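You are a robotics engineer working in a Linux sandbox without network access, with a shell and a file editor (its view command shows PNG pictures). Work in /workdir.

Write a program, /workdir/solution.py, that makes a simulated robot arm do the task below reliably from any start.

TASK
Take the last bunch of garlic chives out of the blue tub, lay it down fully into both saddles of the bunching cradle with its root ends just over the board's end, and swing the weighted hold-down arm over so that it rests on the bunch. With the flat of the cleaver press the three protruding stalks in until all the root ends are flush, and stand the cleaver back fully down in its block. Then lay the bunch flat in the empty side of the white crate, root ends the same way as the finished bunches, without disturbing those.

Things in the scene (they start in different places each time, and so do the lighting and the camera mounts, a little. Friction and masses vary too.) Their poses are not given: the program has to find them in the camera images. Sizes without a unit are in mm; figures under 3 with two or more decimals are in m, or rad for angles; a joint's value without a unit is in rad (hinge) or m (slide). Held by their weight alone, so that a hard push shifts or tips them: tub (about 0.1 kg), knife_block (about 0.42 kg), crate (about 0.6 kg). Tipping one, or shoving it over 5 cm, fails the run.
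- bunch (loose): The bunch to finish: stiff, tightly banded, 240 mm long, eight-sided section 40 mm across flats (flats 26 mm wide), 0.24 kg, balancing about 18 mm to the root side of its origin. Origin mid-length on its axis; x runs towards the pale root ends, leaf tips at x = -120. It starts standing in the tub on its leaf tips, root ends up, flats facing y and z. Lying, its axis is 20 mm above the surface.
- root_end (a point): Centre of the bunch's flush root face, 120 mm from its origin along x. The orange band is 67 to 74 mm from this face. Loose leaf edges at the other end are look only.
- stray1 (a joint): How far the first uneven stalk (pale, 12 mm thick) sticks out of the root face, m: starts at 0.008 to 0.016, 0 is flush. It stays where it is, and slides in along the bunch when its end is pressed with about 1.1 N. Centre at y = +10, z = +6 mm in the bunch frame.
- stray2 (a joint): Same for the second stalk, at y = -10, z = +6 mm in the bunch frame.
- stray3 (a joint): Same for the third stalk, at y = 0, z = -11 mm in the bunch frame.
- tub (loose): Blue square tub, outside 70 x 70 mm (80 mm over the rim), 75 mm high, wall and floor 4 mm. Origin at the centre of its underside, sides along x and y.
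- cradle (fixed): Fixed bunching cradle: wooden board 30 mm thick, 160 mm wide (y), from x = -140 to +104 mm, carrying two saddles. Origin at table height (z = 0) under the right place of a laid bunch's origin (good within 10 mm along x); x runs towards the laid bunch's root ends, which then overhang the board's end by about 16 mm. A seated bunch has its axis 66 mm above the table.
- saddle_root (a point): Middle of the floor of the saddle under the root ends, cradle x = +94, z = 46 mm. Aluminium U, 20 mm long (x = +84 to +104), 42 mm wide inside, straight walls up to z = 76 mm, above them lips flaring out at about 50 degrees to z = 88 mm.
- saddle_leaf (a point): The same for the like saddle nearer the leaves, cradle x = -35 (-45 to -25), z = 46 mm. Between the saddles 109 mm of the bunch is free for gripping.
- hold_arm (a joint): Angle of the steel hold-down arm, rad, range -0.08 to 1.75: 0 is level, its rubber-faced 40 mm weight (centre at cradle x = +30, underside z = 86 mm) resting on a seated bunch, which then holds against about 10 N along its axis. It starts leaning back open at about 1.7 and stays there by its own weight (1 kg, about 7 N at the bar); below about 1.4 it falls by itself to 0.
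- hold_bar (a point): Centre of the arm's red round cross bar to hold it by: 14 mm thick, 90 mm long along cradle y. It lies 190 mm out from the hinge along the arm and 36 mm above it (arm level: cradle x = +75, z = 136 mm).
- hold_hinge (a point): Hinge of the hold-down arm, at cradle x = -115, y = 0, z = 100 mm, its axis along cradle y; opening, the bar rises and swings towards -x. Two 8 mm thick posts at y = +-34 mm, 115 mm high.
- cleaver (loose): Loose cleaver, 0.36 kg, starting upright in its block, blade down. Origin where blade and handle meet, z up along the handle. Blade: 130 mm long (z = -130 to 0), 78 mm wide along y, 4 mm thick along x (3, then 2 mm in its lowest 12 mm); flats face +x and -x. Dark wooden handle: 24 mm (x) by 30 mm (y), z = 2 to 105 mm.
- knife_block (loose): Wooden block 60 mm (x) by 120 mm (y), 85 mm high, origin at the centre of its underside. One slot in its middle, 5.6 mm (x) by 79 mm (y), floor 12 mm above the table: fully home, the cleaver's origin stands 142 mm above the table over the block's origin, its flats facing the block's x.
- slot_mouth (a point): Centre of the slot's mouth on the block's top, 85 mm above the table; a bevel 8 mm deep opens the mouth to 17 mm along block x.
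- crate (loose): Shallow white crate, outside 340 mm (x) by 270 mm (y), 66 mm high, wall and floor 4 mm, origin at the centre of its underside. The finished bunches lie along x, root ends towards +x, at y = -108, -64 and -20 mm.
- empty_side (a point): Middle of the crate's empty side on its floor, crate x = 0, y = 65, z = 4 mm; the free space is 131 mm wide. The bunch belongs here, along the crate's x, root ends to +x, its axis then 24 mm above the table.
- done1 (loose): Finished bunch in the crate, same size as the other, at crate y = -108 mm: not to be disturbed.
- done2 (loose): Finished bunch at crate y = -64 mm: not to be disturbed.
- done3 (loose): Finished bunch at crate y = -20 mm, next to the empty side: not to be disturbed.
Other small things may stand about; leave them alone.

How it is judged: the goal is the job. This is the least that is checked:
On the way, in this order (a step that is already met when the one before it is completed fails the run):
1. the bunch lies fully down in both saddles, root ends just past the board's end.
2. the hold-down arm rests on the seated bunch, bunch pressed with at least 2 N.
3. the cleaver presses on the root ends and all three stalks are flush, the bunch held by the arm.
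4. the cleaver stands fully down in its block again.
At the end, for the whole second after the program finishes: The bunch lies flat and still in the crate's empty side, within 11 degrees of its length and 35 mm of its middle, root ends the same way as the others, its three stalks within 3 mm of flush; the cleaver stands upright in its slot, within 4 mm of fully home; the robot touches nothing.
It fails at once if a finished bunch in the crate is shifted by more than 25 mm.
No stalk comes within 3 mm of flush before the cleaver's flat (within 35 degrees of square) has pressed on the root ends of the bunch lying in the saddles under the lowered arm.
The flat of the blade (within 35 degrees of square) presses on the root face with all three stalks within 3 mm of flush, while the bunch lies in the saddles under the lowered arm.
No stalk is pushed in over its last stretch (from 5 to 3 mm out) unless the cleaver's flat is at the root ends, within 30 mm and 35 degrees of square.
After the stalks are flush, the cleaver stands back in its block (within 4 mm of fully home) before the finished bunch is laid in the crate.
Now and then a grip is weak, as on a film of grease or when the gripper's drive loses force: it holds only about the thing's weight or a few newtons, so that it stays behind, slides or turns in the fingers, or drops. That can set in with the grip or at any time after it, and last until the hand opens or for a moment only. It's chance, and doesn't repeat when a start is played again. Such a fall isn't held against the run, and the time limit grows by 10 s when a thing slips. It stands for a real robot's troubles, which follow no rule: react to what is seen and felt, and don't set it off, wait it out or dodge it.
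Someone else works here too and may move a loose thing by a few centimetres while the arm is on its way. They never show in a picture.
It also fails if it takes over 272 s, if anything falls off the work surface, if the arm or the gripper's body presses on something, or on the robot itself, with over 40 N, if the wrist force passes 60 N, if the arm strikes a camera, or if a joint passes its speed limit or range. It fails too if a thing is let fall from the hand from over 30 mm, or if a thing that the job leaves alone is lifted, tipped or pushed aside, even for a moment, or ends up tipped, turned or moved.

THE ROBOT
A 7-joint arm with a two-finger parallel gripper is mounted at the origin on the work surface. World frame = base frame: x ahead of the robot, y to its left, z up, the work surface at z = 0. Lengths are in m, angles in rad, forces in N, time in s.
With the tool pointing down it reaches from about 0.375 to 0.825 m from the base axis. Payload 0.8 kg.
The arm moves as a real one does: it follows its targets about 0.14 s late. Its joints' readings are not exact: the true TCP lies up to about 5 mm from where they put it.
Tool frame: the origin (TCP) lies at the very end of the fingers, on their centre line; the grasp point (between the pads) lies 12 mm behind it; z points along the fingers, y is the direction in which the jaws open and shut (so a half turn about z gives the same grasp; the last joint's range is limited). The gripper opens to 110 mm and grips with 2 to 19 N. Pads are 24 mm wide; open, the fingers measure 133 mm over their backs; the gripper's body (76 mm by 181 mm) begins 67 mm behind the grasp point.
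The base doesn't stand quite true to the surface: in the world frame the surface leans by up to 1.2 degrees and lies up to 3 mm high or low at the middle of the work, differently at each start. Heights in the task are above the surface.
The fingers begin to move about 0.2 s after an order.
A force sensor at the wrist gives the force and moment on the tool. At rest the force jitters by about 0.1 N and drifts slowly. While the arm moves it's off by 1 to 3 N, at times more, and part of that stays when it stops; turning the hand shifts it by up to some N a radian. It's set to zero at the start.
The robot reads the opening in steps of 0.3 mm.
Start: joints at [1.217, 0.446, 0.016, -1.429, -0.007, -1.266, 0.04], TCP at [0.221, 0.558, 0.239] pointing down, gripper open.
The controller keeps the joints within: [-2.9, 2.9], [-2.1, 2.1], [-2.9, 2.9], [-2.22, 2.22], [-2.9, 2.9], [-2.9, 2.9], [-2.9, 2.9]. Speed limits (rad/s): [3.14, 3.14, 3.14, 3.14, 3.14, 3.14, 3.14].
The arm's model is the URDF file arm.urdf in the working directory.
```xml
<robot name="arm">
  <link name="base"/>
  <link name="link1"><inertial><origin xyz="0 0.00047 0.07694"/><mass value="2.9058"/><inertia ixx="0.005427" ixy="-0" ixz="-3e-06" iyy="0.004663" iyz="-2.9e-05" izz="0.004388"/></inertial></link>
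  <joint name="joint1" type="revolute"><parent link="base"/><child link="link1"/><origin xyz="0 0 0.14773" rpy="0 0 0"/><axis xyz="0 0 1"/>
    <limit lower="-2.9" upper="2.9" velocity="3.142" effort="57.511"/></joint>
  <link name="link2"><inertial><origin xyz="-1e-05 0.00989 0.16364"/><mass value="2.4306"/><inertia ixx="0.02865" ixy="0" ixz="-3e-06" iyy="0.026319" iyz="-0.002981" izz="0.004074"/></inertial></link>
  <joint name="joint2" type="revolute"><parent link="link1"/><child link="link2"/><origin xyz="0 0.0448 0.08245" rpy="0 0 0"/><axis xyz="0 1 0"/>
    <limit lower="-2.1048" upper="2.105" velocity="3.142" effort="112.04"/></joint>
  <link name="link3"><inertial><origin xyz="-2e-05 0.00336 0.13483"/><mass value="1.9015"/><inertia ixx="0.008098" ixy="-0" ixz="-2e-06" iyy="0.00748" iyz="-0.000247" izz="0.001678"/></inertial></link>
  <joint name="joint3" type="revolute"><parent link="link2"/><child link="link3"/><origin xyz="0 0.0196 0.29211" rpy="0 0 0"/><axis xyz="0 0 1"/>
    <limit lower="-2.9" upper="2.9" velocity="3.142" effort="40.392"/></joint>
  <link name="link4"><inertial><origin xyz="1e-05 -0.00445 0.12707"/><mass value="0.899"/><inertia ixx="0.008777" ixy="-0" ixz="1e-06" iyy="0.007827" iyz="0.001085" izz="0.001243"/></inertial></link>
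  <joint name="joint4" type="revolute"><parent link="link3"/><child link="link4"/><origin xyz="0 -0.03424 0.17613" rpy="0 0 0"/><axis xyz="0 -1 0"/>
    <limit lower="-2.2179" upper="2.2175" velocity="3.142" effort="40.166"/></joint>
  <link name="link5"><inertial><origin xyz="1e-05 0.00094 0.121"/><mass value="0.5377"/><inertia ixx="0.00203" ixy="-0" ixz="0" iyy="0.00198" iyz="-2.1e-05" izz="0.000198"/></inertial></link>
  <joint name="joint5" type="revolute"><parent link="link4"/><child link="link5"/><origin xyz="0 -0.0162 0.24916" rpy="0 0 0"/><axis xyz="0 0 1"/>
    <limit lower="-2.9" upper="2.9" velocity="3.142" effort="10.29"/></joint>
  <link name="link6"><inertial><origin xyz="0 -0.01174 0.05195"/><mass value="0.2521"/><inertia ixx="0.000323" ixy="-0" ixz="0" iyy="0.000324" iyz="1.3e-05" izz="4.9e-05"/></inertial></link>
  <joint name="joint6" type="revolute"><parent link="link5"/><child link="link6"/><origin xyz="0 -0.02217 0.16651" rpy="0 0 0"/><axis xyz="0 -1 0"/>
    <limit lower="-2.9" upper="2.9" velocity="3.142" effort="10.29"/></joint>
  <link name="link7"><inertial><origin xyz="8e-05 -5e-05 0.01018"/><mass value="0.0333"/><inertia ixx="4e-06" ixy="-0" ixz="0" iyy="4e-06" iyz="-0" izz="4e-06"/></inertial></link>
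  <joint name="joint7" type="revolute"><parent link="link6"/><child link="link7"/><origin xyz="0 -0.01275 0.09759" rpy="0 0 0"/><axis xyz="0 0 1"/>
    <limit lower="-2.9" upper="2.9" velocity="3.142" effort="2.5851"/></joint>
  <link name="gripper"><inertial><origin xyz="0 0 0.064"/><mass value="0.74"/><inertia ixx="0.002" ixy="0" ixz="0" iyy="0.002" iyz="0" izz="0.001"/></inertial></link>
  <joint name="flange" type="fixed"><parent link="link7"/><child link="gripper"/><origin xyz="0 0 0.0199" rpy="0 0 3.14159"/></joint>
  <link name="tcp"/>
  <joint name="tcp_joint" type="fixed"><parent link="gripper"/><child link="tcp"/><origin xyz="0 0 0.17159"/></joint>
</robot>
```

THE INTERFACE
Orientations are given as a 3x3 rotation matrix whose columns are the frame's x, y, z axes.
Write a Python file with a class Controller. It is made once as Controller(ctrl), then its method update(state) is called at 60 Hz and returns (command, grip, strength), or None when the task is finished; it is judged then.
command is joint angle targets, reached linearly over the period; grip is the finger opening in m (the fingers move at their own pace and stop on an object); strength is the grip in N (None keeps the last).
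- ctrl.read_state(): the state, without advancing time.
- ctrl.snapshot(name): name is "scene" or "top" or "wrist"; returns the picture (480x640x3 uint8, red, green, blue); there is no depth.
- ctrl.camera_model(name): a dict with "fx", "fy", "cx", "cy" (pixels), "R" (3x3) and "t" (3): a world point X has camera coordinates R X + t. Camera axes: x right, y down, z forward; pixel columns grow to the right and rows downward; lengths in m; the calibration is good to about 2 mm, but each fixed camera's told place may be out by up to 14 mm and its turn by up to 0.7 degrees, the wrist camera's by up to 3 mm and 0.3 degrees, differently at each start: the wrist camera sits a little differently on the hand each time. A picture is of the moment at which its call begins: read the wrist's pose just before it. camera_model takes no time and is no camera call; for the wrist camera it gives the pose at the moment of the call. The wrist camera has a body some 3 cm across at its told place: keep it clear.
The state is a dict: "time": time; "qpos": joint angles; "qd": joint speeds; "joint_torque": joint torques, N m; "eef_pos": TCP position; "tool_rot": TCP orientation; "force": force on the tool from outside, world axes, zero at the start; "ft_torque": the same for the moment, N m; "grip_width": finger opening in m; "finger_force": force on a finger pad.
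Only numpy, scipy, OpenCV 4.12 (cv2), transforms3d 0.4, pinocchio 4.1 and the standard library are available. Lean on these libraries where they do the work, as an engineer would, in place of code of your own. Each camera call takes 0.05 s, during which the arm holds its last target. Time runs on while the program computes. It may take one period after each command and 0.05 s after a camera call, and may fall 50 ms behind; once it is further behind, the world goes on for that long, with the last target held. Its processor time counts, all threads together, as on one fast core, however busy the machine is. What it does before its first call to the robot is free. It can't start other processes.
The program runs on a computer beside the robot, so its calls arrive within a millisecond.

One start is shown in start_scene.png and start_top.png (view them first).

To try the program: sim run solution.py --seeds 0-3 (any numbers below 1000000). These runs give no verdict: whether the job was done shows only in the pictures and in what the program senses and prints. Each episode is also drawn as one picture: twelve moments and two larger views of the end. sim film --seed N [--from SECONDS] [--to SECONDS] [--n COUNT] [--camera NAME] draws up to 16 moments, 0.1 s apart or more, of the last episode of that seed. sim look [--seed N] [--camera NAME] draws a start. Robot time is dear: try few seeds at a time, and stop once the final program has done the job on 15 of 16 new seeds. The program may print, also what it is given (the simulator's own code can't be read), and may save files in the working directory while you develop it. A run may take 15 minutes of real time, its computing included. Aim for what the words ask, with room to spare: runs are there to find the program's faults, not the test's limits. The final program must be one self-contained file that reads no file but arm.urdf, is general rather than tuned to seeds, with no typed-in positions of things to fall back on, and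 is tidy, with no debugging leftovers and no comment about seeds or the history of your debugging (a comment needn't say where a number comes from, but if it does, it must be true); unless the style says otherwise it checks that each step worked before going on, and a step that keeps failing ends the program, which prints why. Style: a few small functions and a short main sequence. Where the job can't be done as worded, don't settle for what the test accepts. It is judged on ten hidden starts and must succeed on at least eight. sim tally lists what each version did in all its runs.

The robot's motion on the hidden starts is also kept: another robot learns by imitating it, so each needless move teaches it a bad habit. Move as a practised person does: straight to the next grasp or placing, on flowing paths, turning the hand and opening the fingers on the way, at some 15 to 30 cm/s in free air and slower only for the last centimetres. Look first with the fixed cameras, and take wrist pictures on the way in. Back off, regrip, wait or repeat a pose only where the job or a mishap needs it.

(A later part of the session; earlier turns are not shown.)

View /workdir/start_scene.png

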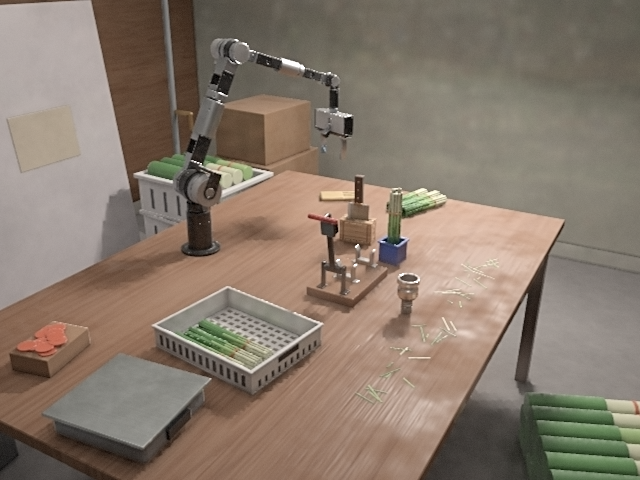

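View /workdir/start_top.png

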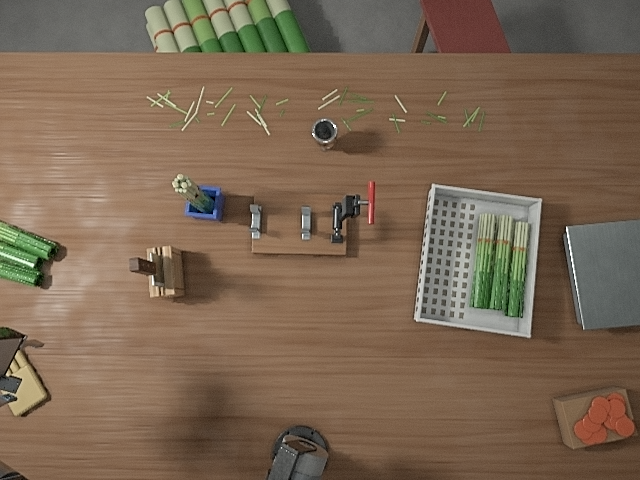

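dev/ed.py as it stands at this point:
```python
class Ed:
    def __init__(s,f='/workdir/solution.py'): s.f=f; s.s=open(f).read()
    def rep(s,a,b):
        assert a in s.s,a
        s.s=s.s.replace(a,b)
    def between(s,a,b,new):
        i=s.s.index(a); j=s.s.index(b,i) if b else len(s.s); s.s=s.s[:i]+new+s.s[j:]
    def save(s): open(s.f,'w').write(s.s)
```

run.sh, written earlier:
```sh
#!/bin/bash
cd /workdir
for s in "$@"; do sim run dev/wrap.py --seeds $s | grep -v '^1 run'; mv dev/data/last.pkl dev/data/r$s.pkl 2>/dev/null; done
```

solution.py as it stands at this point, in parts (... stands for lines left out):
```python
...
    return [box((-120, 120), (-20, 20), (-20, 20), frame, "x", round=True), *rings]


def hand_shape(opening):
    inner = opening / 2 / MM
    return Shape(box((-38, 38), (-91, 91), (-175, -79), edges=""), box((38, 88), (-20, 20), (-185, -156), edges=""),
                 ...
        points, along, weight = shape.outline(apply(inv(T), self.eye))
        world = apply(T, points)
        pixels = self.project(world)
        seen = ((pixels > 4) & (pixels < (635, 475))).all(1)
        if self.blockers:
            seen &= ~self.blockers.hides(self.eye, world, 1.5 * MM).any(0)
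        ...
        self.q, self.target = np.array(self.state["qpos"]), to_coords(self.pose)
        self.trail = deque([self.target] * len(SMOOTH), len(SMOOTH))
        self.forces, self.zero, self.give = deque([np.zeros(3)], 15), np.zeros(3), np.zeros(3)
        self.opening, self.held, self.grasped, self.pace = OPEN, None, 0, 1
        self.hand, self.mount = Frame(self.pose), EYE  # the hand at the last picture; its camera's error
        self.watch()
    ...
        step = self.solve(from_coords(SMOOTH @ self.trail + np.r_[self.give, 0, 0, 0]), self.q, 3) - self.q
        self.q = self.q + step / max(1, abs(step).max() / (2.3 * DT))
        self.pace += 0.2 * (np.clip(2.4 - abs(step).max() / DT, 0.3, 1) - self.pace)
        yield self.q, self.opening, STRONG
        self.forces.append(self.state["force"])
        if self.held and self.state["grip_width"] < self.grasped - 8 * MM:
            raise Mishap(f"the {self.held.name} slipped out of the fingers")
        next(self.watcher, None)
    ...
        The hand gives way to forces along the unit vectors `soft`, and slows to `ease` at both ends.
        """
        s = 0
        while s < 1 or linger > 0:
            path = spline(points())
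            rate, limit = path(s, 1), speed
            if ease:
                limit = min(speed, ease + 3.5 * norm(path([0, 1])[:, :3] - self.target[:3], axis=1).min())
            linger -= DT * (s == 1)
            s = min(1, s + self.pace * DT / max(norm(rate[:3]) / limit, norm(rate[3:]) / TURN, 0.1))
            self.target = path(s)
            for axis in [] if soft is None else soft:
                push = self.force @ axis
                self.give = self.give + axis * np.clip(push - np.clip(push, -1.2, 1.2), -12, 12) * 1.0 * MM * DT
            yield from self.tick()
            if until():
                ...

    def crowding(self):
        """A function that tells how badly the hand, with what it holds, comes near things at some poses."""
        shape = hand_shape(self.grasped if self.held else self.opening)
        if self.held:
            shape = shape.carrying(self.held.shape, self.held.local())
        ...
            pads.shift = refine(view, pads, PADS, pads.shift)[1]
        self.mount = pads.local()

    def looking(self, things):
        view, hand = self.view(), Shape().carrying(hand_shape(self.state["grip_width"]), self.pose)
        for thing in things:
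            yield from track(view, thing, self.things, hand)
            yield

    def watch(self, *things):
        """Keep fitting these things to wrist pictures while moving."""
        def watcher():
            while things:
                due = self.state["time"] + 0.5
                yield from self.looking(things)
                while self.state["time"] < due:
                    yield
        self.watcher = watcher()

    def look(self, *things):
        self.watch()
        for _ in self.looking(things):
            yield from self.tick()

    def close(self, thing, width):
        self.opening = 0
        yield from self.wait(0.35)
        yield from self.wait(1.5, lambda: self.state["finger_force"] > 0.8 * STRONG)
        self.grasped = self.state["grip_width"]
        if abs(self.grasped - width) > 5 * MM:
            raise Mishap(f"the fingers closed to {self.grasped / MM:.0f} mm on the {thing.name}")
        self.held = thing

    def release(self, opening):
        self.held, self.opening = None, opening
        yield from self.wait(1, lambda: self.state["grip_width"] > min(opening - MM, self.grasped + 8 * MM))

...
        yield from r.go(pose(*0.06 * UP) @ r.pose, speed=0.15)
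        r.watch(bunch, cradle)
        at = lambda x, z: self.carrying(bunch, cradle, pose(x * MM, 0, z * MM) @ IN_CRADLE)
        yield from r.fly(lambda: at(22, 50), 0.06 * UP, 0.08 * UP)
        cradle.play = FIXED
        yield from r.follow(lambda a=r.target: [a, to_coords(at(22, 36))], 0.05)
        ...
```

```bash
cd /workdir; python3 - <<'E'
import sys; sys.path.insert(0,'dev')
from ed import Ed
e=Ed()
e.between("def hand_shape","PADS = ",'''def fingers(opening):
    y = opening / 2 / MM
    return Shape(*both_sides(lambda s: [box((-12, 12), (y * s, (y + 11) * s), (-45, 0), edges=""),
                                        box((-13, 13), ((y + 2) * s, (y + 18) * s), (-79, -45), edges=""),
                                        box((-13, 13), (y * s, 91 * s), (-90, -77), edges="")]))


BODY = Shape(box((-38, 38), (-91, 91), (-175, -79), edges=""), box((38, 88), (-20, 20), (-172, -134), edges=""),
             box((-45, 45), (-45, 45), (-330, -175), edges=""))
''')
e.rep("shape = hand_shape(self.grasped if self.held else self.opening)","shape = BODY.carrying(fingers(self.grasped if self.held else self.opening), EYE)")
e.rep("(635, 475)","(635, 464)")
e.between("    def looking(self","    def look(self",'''    def looking(self, things):
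        view, hand = self.view(), Shape().carrying(fingers(self.state["grip_width"]), self.pose)
        for thing in things:
            yield from track(view, thing, self.things, hand)
            yield

    def sees(self, thing):
        """Is a fair part of it in the wrist camera's field?"""
        camera = self.ctrl.camera_model("wrist")
        q = apply(thing.pose, thing.shape.points[::5]) @ np.transpose(camera["R"]) + camera["t"]
        return (abs(q[:, :2]) < q[:, 2:] * (0.77, 0.55)).all(1).mean() > 0.35

    def watch(self, *things):
        """Keep fitting these things to wrist pictures while moving.

        The target is held during a picture, so it runs ahead just before and catches up just after.
        """
        def watcher():
            while things:
                due = self.state["time"] + 0.45
                if any(self.sees(thing) for thing in things if thing is not self.held):
                    self.ahead = 2
                    yield from range(3)
                    self.ahead = 1
                    yield from self.looking(things)
                else:
                    due -= 0.35
                while self.state["time"] < due:
                    yield
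        self.watcher = watcher()

''')
e.rep("""        yield self.q, self.opening, STRONG
        self.forces.append(self.state["force"])
""","""        if self.ahead:
            self.ahead -= 1
        else:
            yield self.q, self.opening, STRONG
            self.forces.append(self.state["force"])
""")
e.rep("self.grasped, self.pace = OPEN, None, 0, 1","self.grasped, self.pace, self.ahead = OPEN, None, 0, 1, 0")
e.rep("""        s = 0
        while s < 1""","""        s, moving = 0, norm((self.trail[-1] - self.trail[-3])[:3]) / (2 * DT)
        while s < 1""")
e.rep("limit = min(speed, ease + 3.5 * norm(path([0, 1])[:, :3] - self.target[:3], axis=1).min())","limit = min(speed, *(max(ease, moving), ease) + 3.5 * norm(path([0, 1])[:, :3] - self.target[:3], axis=1))")
e.rep("* 1.0 * MM * DT","* 2.0 * MM * DT")
e.rep("yield from r.fly(lambda: at(22, 50), 0.06 * UP, 0.08 * UP)","y = cradle.pose[:3, 1]\n        yield from r.fly(lambda: at(22, 54), 0.06 * UP, 0.08 * UP - 0.13 * y * np.sign(y @ cradle.pose[:3, 3]))")
e.save()
E
dev/run.sh 0;  python3 dev/an.py 0 fits; python3 dev/an.py 0 plot; python3 dev/an.py 0 pics 2 13
```

View /workdir/m.png

View /workdir/m2.png

```text
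seed 0: stopped at 40.92 s: the program stopped with an error, or used up its computing time (40.92 s, 1.38 s of it while the program computed)
  peaks (forces smoothed over 0.04 s; joint_speed as a share of its limit): {'wrist_N': 22.46, 'joint_speed': 0.58}
  printed:
    Traceback (most recent call last):
      File "/workdir/dev/wrap.py", line 35, in update
        REC['log'].append(dict(st=st,q=R.q,target=R.target,give=R.give,zero=R.zero,cpu=time.process_time()-t,held=R.held and R.held.name,opening=R.opening))
        ~~~~~~~~~~~~~~~~~^^^^^^^^^^^^^^^^^^^^^^^^^^^^^^^^^^^^^^^^^^^^^^^^^^^^^^^^^^^^^^^^^^^^^^^^^^^^^^^^^^^^^^^^^^^^^^^^^^^^^^^^^^^^^^^^^^^^^^^^^^^^^^^^^^^
      File "/workdir/dev/wrap.py", line 12, in append
        def append(s,x): pickle.dump((s.k,x),F); F.flush(); s.n+=1
                                                 ~~~~~~~^^
    OSError: [Errno 27] File too large
    [0.0] roll 1.5707963267948966 tilt 0.48
    [9.2] down [21.84 -0.41 67.5 ]
    [10.3] seated [ 5.95  0.   66.  ] 0.15608739713244918
    [13.1] arm from 1.757450976583571
    [16.2] arm [-0. -0. -0.  0.  0. -0.] 0.5293768593327183
    [23.9] pressed [-0.08  7.85 -0.07]
    [28.7] home True [  0.19  -0.29 142.18]
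    [31.7] arm from 0.000958867992088299
    [34.8] arm [ 0. -0.  0. -0. -0.  0.] 0.5526008312093886
    Traceback (most recent call last):
      File "/workdir/dev/wrap.py", line 32, in update
        try: r=super().update(st)
               ~~~~~~~~~~~~~~^^^^
      File "/workdir/solution.py", line 615, in update
        return next(self.job, None)
      File "/workdir/solution.py", line 625, in main
        yield from self.bunch_into_crate()
      File "/workdir/solution.py", line 762, in bunch_into_crate
        yield from r.fly(lambda: at(22), 0.06 * UP + 0.015 * x - 0.05 * y * np.sign(y @ r.pose[:3, 3]), 0.14 * UP)
      File "/workdir/solution.py", line 530, in fly
        yield from self.follow(lambda: points(*detour, to_coords(goal())), FAST, ease=0.06)
      File "/workdir/solution.py", line 480, in follow
        yield from self.tick()
      File "/workdir/solution.py", line 449, in tick
        next(self.watcher, None)
        ~~~~^^^^^^^^^^^^^^^^^^^^
      File "/workdir/solution.py", line 569, in watcher
        yield from self.looking(things)
      File "/workdir/solution.py", line 546, in looking
        view, hand = self.view(), Shape().carrying(fingers(self.state["grip_width"]), self.pose)
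                     ~~~~~~~~~^^
      File "/workdir/solution.py", line 534, in view
        return View(self.ctrl.snapshot("wrist"), camera, self.hand.pose @ self.mount @ inv(self.hand.pose))
      File "/workdir/dev/wrap.py", line 25, in init
        _init(self,image,camera,*a); self.idx=len(REC['pics']); REC['pics'].append((image,camera,a,NOW[0]))
                                                                ~~~~~~~~~~~~~~~~~~^^^^^^^^^^^^^^^^^^^^^^^^^
      File "/workdir/dev/wrap.py", line 12, in append
        def append(s,x): pickle.dump((s.k,x),F); F.flush(); s.n+=1
                         ~~~~~~~~~~~^^^^^^^^^^^
    OSError: [Errno 27] File too large
    Exception ignored in: <_io.BufferedWriter name='/workdir/dev/data/last.pkl'>
    OSError: [Errno 27] File too large
seed 0 drawn, picture: /workdir/pics/film_27_0.png
1.5 p2 tub      q=0.52 [453.4 377.8   4.7   0.    0.2   2.8] [-15.3  -3.7   4.7   0.    0.2   2.9]
2.0 p3 tub      q=0.52 [453.3 378.    4.8   0.1   0.2   2.8] [-15.5  -3.5   4.8   0.1   0.2   3. ]
2.4 p4 tub      q=0.51 [454.5 377.1   1.7   0.3   0.    3.1] [-14.3  -4.3   1.7   0.3  -0.    3.3]
2.9 p5 tub      q=0.51 [451.4 378.    4.3   0.   -0.    2.7] [-17.4  -3.5   4.3   0.   -0.    2.9]
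3.3 p6 tub      q=0.47 [450.7 379.4   4.6   0.6   0.2   2.6] [-18.1  -2.1   4.6   0.6   0.2   2.8]
3.4 p6 bunch    q=0.33 [ 452.5  377.4  128.7  121.8  -89.4 -119.2] [ 1.3 -0.8  0.  -0.  -0.5  0. ]
3.8 p7 tub      q=0.43 [450.8 379.5   6.4   0.7  -0.    2.5] [-18.   -1.9   6.4   0.7  -0.    2.6]
3.9 p7 bunch    q=0.27 [ 452.1  377.4  130.4  131.9  -89.2 -129.4] [ 1.3 -0.8  0.  -0.  -0.5  0. ]
6.6 p8 bunch    q=0.21 [466.3 200.  288.9   6.1 -41.6  83.4] [0. 0. 0. 0. 0. 0.]
6.7 p8 cradle   q=0.28 [607.9 -13.4   0.1   0.   -0.   81.5] [0. 0. 0. 0. 0. 0.]
7.0 p9 bunch    q=0.18 [488.2  96.9 253.6   2.2 -14.3  82.4] [0. 0. 0. 0. 0. 0.]
7.1 p9 cradle   q=0.43 [596.1 -11.1  -0.1   0.2  -0.2  82.4] [-11.8   2.3  -0.1   0.2   0.2   0.9]
7.5 p10 bunch    q=0.17 [540.8  32.8 176.9   0.8  -1.9  82. ] [0. 0. 0. 0. 0. 0.]
7.6 p10 cradle   q=0.42 [596.3 -11.9  -0.3   0.1  -0.1  82.1] [-11.6   1.5  -0.4   0.1   0.    0.6]
8.0 p11 bunch    q=0.16 [593.8  11.1 123.    0.2  -0.1  82.2] [0. 0. 0. 0. 0. 0.]
8.0 p11 cradle   q=0.32 [595.8 -12.7  -2.7   0.2  -0.1  82.6] [-12.1   0.7  -2.7   0.1   0.2   1.1]
10.2 p12 cradle   q=0.25 [595.8 -12.7  -2.7   0.2  -0.1  82.6] [-12.1   0.7  -2.7   0.1   0.2   1.1]
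10.2 p12 bunch    q=0.16 [596.8  -6.9  63.3   0.2  -0.1  82.6] [0. 0. 0. 0. 0. 0.]
10.3 p13 cradle   q=0.26 [595.8 -12.7  -2.7   0.2  -0.1  82.6] [-12.1   0.7  -2.7   0.1   0.2   1.1]
10.8 p14 cradle   q=0.33 [595.2 -13.   -0.3   0.3   0.3  82.7] [-12.7   0.4  -0.4  -0.3   0.3   1.2]
11.2 p15 cradle   q=0.50 [595.1 -11.3   0.9   0.5  -0.2  82.4] [-12.8   2.1   0.8   0.3   0.5   0.9]
11.7 p16 cradle   q=0.49 [594.3 -10.3   1.4   0.3  -0.4  82.4] [-13.6   3.1   1.3   0.4   0.2   0.9]
11.8 p16 hold-dow q=0.48 [ 579.2 -125.   100.6  178.7  -79.   -96.4] [-0.  -0.  -0.3 -0.   0.   0.9]
12.1 p17 cradle   q=0.52 [593.   -9.2  -0.4   0.6  -0.8  82.6] [-14.9   4.2  -0.5   0.9   0.4   1.2]
12.2 p17 hold-dow q=0.56 [ 578.9 -124.7   97.8  177.3  -78.5  -94.8] [ 0.  -0.2 -0.2 -0.  -0.   1. ]
16.1 p18 cradle   q=0.36 [595.4 -11.8  -0.4   0.2  -0.5  82.8] [-12.5   1.6  -0.5   0.5   0.1   1.3]
16.1 p18 hold-dow q=0.53 [ 581.1 -126.8   98.6    0.2   -0.5   82.8] [-0.1 -0.  -0.   0.   0.  -0. ]
17.3 p19 knife bl q=0.51 [629.9 295.3  -0.8   0.2  -0.2 103.1] [-1.1 21.5  1.5  0.1 -0.1  1.8]
17.4 p19 cleaver  q=0.66 [631.1 293.8 140.5   0.4  -0.9 103.2] [-0.1 -0.1 -0.7  0.1 -0.7  0.1]
17.8 p20 knife bl q=0.52 [631.4 294.2  -0.1   0.1  -0.5 103.1] [-1.9 19.8  2.2 -0.  -0.4  1.8]
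17.9 p20 cleaver  q=0.53 [632.5 291.3 141.3   0.1  -1.6 103.2] [-0.1 -0.1 -0.5  0.1 -1.1  0.1]
19.8 p21 cleaver  q=0.60 [631.4 290.6 180.8  -0.1  -1.5 103.2] [ 0.  -0.8  0.   0.   0.  -0.6]
19.9 p21 cradle   q=0.29 [597.8 -12.   -0.2   0.   -0.1  82.8] [-10.1   1.3  -0.3   0.1  -0.    1.4]
19.9 p21 bunch    q=0.28 [598.5  -6.3  65.8   0.   -0.1  82.8] [0. 0. 0. 0. 0. 0.]
20.3 p22 cleaver  q=0.60 [632.9 286.3 236.6  -0.5  -1.5 102.5] [-0.1 -0.8 -0.  -0.   0.  -0.7]
20.4 p22 cradle   q=0.43 [599.2 -11.8   2.3   0.2  -0.2  82.8] [-8.7  1.6  2.2  0.2  0.2  1.3]
20.4 p22 bunch    q=0.29 [600.3  -4.4  68.4   0.2  -0.2  82.8] [ 1.8  0.1  0.  -0.  -0.   0.1]
20.7 p23 cleaver  q=0.55 [628.2 206.3 298.9  -0.6  -1.   91.7] [-0.  -0.9  0.   0.1 -0.  -0.8]
20.8 p23 cradle   q=0.49 [597.6 -11.7  -0.7   0.2  -0.6  82.5] [-10.3   1.7  -0.8   0.6   0.1   1. ]
20.9 p23 bunch    q=0.35 [598.6  -4.1  65.5   0.2  -0.6  82.5] [ 2.3  0.2  0.1  0.   0.  -0. ]
21.2 p24 cleaver  q=0.55 [620.8 142.5 227.   -0.4  -0.6  82.9] [-0.2 -0.5 -0.  -0.   0.  -0.8]
21.3 p24 cradle   q=0.46 [597.6 -10.9   0.2  -0.   -0.6  82.5] [-10.4   2.4   0.2   0.6  -0.1   1. ]
21.3 p24 bunch    q=0.33 [598.8  -0.2  66.3  -0.   -0.6  82.5] [ 5.5  0.2 -0.  -0.   0.   0. ]
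23.9 p25 cleaver  q=0.54 [613.6 112.3 143.1   0.1  -0.8  82.6] [-0.3  0.  -0.   0.2 -0.  -0.7]
24.0 p25 cradle   q=0.43 [597.5 -11.    0.3  -0.2  -0.6  82.5] [-10.5   2.3   0.2   0.5  -0.3   1. ]
24.3 p26 cleaver  q=0.54 [613.7 112.3 143.5   0.   -0.8  82.5] [-0.2 -0.4 -0.   0.2 -0.  -0.8]
24.4 p26 knife bl q=0.51 [627.3 297.8  -0.5   0.2  -0.2 103.1] [ 1.  24.4  1.8  0.  -0.1  1.8]
24.8 p27 cleaver  q=0.54 [613.7 121.9 157.    0.4  -0.5  82.4] [-0.2 -0.3 -0.   0.1  0.  -0.7]
24.9 p27 knife bl q=0.55 [628.8 295.8   2.2   0.2  -0.3 103.3] [-0.7 22.6  4.4  0.  -0.1  2. ]
25.2 p28 cleaver  q=0.55 [617.5 138.7 248.9   1.1  -0.2  84.4] [-0.2 -0.1 -0.   0.1  0.  -0.6]
25.3 p28 knife bl q=0.52 [629.1 295.7   0.9   0.2  -0.3 103.3] [-0.8 22.3  3.2  0.  -0.1  1.9]
25.7 p29 cleaver  q=0.54 [634.  228.7 308.6   4.6   0.2  95. ] [-0.  -0.5  0.1  0.1 -0.1 -0.7]
25.8 p29 knife bl q=0.54 [629.3 294.5  -0.9   0.2  -0.2 103.2] [-2.  22.   1.3  0.1 -0.1  1.8]
26.1 p30 cleaver  q=0.62 [645.8 297.5 256.    7.5  -0.4 103. ] [ 0.  -0.9  0.   0.1 -0.  -0.8]
26.2 p30 knife bl q=0.52 [630.5 292.8  -0.6   0.2  -0.1 102.9] [-3.5 20.6  1.7  0.   0.   1.6]
29.0 p31 knife bl q=0.58 [630.5 291.8  -0.3   0.1   0.1 102.6] [-4.5 20.4  1.9 -0.2  0.2  1.2]
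29.1 p31 cleaver  q=0.63 [630.6 292.2 141.4   0.    0.1 102.7] [ 0.1 -0.  -0.3 -0.1 -0.   0.2]
29.6 p32 cradle   q=0.31 [598.2 -11.4   0.6  -0.1   0.1  82.5] [-9.7  2.   0.5 -0.1 -0.   1. ]
30.0 p33 cradle   q=0.46 [598.2 -10.9   1.2   0.2  -0.6  82.4] [-9.7  2.5  1.2  0.6  0.2  1. ]
30.4 p34 cradle   q=0.50 [596.5 -11.7   0.7   0.5  -0.5  82.5] [-11.4   1.7   0.6   0.5   0.4   1. ]
30.5 p34 hold-dow q=0.59 [ 582.5 -126.7   99.7    0.5   -0.5   82.5] [-0.1 -0.1  0.3  0.   0.   0. ]
30.9 p35 cradle   q=0.47 [596.3 -11.3   1.    0.3  -0.4  82.5] [-11.6   2.1   0.9   0.4   0.2   1. ]
31.0 p35 hold-dow q=0.57 [ 581.7 -126.2  100.1    0.3   -0.4   82.4] [-0.1 -0.1  0.1  0.  -0.   0.1]
34.7 p36 cradle   q=0.51 [593.4  -9.2   1.4   0.5  -1.1  82.5] [-14.5   4.1   1.3   1.1   0.3   1.1]
34.8 p36 hold-dow q=0.55 [ 579.1 -125.2   99.   177.6  -79.1  -95.1] [ 0.  -0.2  0.1 -0.  -0.   0.1]
34.8 p37 cradle   q=0.52 [593.4  -9.1   1.4   0.4  -1.1  82.6] [-14.5   4.3   1.3   1.2   0.2   1.1]
35.3 p38 cradle   q=0.51 [593.3  -8.7   1.3   0.5  -1.3  82.6] [-14.6   4.7   1.2   1.3   0.3   1.1]
35.7 p39 cradle   q=0.49 [593.9 -10.3   3.2   0.5  -0.4  82.7] [-14.1   3.    3.1   0.4   0.4   1.2]
36.2 p40 cradle   q=0.50 [595.1 -10.6   1.4   0.5  -0.3  82.6] [-12.8   2.7   1.3   0.3   0.4   1.1]
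36.7 p41 cradle   q=0.44 [596.4 -10.4   1.5   0.1  -0.1  82.5] [-11.5   3.    1.5   0.1   0.1   1.1]
40.0 p42 crate    q=0.39 [ 484.  -401.9   -3.7    0.2    0.2    4.1] [ 2.3  4.2 -0.8  0.  -0.1  1.5]
40.4 p43 crate    q=0.45 [ 484.5 -400.6   -3.3    0.1    0.2    4.6] [ 3.6  3.9 -0.4  0.  -0.   1.9]
```

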